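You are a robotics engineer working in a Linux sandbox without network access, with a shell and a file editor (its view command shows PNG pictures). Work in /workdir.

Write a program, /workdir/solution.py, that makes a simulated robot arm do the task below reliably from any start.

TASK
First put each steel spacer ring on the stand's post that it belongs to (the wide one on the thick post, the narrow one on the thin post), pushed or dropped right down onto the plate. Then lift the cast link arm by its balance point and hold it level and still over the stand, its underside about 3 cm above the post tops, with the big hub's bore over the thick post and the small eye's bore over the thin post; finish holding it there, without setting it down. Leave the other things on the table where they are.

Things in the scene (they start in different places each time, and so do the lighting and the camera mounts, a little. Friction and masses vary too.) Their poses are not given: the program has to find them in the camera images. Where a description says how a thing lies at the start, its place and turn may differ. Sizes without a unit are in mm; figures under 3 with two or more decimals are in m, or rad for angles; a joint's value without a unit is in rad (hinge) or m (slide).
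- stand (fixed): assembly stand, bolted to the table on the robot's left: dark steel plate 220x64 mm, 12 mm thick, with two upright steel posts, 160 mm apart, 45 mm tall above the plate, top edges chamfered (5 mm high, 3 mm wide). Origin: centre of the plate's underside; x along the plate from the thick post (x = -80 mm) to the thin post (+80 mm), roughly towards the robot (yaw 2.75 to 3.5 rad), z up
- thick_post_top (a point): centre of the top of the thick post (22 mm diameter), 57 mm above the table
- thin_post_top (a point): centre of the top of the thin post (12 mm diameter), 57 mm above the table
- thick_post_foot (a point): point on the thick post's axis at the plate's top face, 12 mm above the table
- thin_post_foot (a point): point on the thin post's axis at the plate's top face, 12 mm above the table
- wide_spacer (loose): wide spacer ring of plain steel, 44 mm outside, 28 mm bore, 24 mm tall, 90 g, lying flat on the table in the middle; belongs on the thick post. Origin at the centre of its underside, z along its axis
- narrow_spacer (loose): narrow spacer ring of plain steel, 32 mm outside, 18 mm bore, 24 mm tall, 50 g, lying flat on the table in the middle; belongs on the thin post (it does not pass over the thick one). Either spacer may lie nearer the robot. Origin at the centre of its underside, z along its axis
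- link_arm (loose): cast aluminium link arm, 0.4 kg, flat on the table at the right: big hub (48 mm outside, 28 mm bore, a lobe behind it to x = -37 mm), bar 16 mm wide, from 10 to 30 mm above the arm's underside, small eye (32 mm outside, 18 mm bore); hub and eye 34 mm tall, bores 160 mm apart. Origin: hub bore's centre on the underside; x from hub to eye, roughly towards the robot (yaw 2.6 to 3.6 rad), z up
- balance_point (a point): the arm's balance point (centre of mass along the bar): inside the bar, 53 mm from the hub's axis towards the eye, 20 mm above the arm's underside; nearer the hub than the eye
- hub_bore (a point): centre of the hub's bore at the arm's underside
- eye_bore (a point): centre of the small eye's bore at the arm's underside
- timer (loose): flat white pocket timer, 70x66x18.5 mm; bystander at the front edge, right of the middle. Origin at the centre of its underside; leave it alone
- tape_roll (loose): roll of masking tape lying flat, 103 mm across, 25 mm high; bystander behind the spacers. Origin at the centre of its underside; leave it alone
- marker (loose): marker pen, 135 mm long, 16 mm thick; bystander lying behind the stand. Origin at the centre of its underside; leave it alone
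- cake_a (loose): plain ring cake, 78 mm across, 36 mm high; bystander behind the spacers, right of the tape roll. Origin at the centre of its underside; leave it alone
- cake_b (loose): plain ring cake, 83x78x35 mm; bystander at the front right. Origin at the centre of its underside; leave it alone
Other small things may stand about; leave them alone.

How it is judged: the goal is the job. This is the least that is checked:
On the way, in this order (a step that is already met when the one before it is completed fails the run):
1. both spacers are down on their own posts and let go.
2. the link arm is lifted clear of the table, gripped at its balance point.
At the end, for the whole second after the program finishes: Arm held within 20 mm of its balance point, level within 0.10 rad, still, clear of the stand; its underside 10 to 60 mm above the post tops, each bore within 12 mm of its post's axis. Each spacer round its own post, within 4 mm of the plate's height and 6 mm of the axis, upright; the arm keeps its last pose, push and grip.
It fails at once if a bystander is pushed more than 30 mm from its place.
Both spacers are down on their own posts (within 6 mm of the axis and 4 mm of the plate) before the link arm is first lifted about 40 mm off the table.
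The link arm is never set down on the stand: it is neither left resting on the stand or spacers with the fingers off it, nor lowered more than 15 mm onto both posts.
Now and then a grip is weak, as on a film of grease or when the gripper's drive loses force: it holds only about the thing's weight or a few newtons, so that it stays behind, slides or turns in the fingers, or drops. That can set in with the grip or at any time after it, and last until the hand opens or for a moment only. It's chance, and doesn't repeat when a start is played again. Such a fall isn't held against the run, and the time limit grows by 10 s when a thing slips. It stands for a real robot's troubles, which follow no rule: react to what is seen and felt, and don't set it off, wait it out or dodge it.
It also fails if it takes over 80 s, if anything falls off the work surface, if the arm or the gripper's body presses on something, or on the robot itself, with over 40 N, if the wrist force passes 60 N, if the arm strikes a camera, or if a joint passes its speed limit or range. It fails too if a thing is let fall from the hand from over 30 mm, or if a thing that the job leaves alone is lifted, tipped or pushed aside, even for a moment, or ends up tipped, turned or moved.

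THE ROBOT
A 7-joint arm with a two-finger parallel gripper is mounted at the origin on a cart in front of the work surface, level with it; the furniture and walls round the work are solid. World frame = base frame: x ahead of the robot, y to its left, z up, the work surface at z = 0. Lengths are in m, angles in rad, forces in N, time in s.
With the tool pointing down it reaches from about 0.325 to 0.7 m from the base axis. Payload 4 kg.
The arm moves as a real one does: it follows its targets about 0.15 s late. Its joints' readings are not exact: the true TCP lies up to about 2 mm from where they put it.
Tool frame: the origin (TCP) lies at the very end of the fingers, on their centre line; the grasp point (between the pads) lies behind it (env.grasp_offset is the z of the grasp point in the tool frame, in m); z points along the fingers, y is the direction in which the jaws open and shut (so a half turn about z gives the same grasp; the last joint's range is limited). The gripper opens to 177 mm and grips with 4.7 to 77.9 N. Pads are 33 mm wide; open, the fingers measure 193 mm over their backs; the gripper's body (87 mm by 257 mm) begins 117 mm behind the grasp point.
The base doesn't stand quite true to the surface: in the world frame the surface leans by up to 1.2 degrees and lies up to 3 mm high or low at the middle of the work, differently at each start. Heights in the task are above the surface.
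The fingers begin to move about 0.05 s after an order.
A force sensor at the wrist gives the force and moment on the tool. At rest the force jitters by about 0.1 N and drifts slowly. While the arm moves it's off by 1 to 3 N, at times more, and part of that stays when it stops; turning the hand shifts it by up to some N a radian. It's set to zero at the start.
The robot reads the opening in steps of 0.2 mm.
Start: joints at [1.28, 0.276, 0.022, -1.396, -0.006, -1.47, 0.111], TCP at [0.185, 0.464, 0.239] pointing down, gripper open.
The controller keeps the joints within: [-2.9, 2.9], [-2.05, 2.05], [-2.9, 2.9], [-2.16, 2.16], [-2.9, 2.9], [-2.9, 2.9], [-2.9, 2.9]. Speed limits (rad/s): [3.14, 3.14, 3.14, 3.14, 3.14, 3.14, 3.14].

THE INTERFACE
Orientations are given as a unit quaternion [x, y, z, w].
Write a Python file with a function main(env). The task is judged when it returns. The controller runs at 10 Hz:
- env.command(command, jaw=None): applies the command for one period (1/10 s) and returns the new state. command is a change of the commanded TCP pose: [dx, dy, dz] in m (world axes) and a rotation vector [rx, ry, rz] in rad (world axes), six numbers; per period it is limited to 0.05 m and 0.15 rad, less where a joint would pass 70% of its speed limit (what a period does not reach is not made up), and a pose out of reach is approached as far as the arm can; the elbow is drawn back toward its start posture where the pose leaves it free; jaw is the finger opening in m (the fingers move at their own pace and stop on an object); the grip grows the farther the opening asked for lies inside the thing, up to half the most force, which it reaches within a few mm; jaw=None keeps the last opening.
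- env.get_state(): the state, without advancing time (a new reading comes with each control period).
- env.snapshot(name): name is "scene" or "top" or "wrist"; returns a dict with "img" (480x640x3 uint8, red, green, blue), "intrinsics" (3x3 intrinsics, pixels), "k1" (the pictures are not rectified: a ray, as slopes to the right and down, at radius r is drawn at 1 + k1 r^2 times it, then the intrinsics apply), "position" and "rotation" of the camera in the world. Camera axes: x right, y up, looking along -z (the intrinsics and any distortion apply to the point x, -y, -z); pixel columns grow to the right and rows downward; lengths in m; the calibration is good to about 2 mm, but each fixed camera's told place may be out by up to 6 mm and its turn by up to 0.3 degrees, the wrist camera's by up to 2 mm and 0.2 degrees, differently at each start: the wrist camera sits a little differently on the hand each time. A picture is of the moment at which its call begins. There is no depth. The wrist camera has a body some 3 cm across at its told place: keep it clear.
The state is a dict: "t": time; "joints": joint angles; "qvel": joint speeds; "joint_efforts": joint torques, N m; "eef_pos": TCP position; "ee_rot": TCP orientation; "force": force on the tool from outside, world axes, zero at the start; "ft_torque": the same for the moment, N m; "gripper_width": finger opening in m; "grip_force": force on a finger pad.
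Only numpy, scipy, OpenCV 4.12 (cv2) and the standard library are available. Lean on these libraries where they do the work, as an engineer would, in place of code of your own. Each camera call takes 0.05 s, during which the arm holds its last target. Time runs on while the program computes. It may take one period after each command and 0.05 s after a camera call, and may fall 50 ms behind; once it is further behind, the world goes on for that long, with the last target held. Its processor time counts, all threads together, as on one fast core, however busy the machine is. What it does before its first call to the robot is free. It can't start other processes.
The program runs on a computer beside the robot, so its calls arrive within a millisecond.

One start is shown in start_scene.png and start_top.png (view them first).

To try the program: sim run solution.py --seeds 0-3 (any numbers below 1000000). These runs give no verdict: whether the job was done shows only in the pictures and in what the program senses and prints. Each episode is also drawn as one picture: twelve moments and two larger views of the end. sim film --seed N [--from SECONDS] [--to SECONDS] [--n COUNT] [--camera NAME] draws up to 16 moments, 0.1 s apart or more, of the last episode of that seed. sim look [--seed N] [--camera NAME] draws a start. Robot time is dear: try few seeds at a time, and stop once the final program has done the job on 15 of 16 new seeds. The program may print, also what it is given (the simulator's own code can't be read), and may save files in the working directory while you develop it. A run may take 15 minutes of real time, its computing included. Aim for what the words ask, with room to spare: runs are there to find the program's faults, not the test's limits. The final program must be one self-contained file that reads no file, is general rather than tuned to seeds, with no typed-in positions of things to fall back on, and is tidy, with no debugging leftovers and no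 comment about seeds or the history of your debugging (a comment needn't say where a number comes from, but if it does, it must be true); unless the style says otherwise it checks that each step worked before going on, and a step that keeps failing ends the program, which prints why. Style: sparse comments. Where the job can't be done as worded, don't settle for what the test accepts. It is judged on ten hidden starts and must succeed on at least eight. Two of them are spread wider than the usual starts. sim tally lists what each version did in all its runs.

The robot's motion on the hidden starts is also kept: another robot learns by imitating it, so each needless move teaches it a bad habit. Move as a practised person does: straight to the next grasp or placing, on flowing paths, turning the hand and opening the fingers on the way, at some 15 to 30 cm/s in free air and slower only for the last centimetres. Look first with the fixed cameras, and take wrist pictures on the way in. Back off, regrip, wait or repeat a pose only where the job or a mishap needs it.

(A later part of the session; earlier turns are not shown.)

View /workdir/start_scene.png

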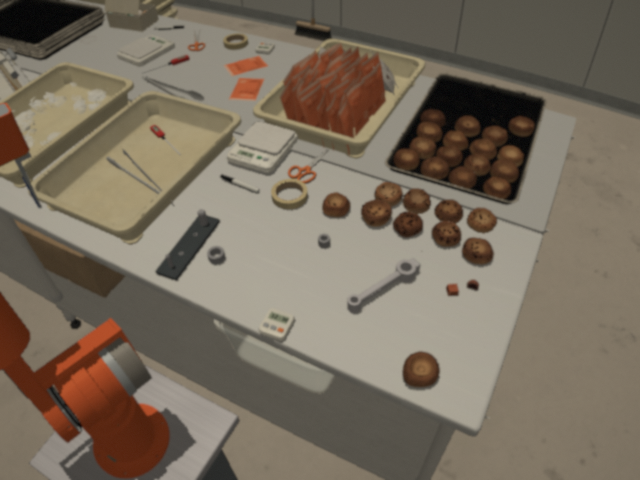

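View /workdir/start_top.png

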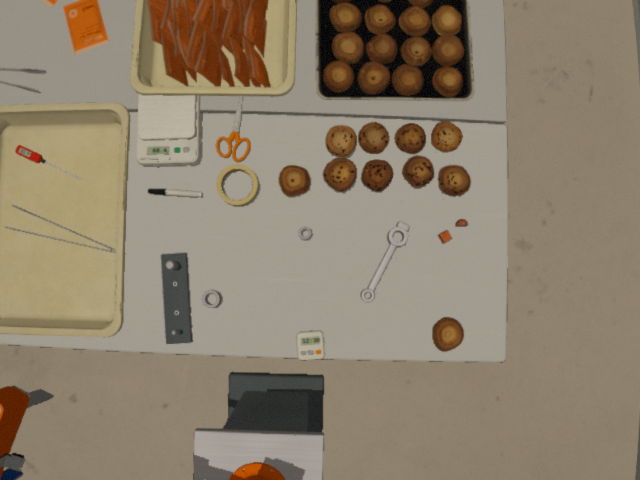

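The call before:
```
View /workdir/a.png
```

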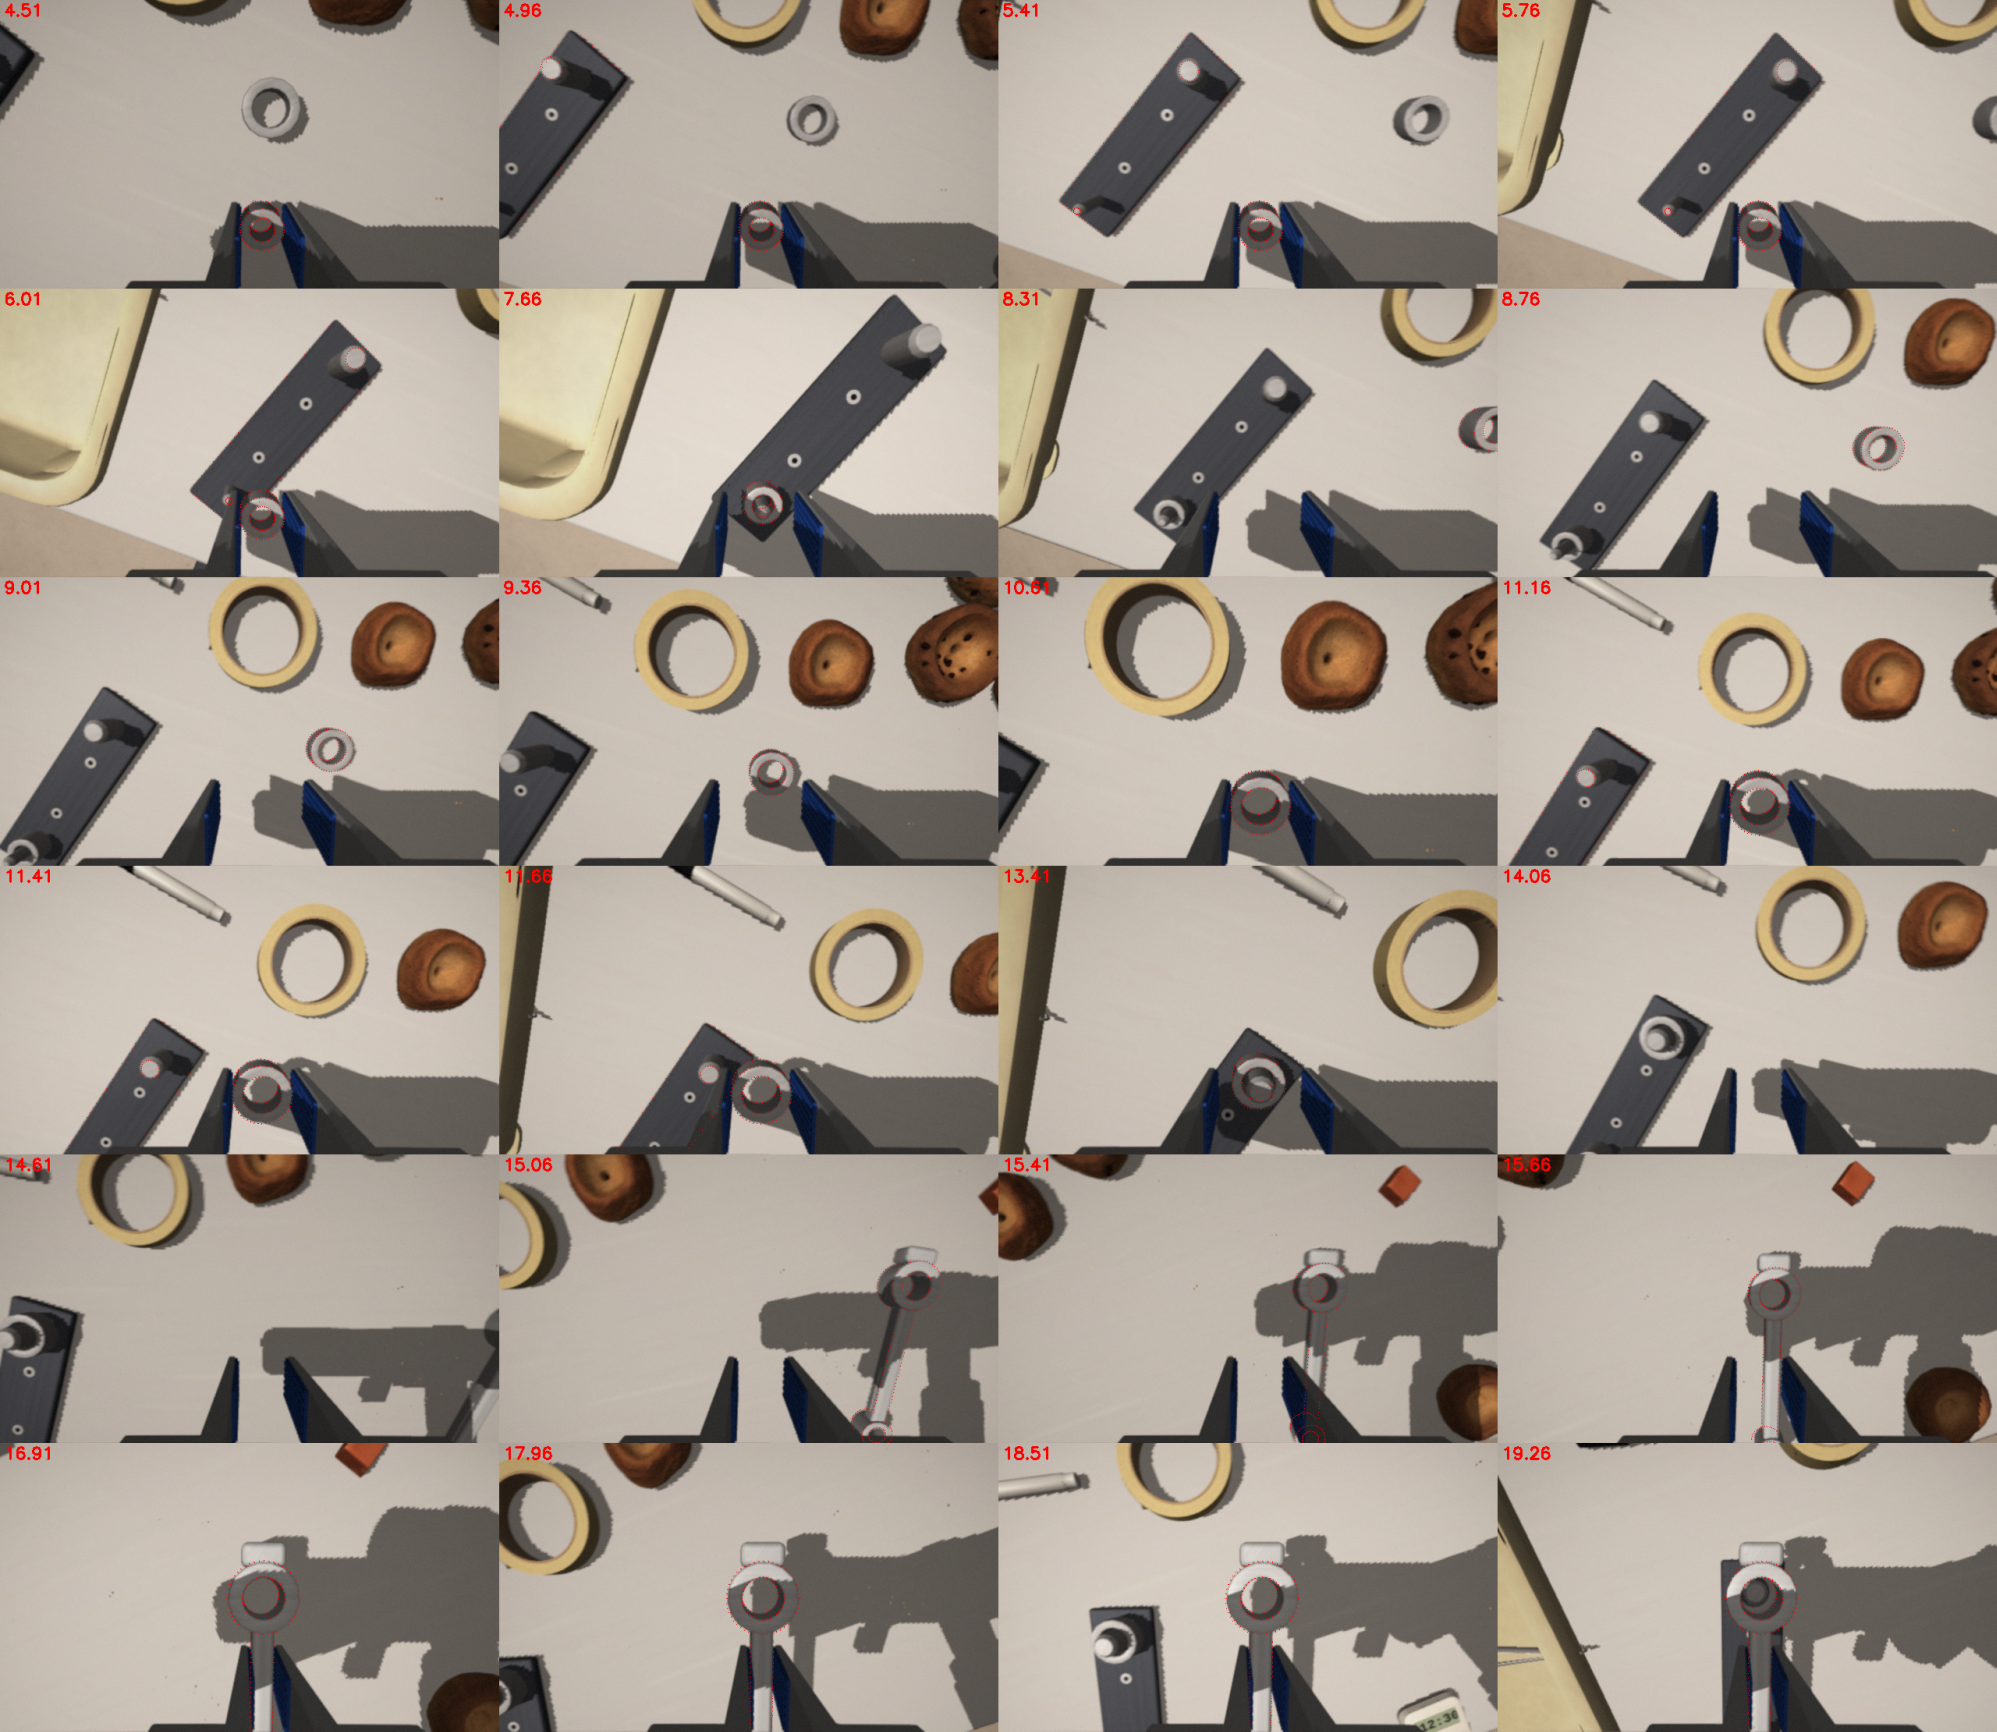

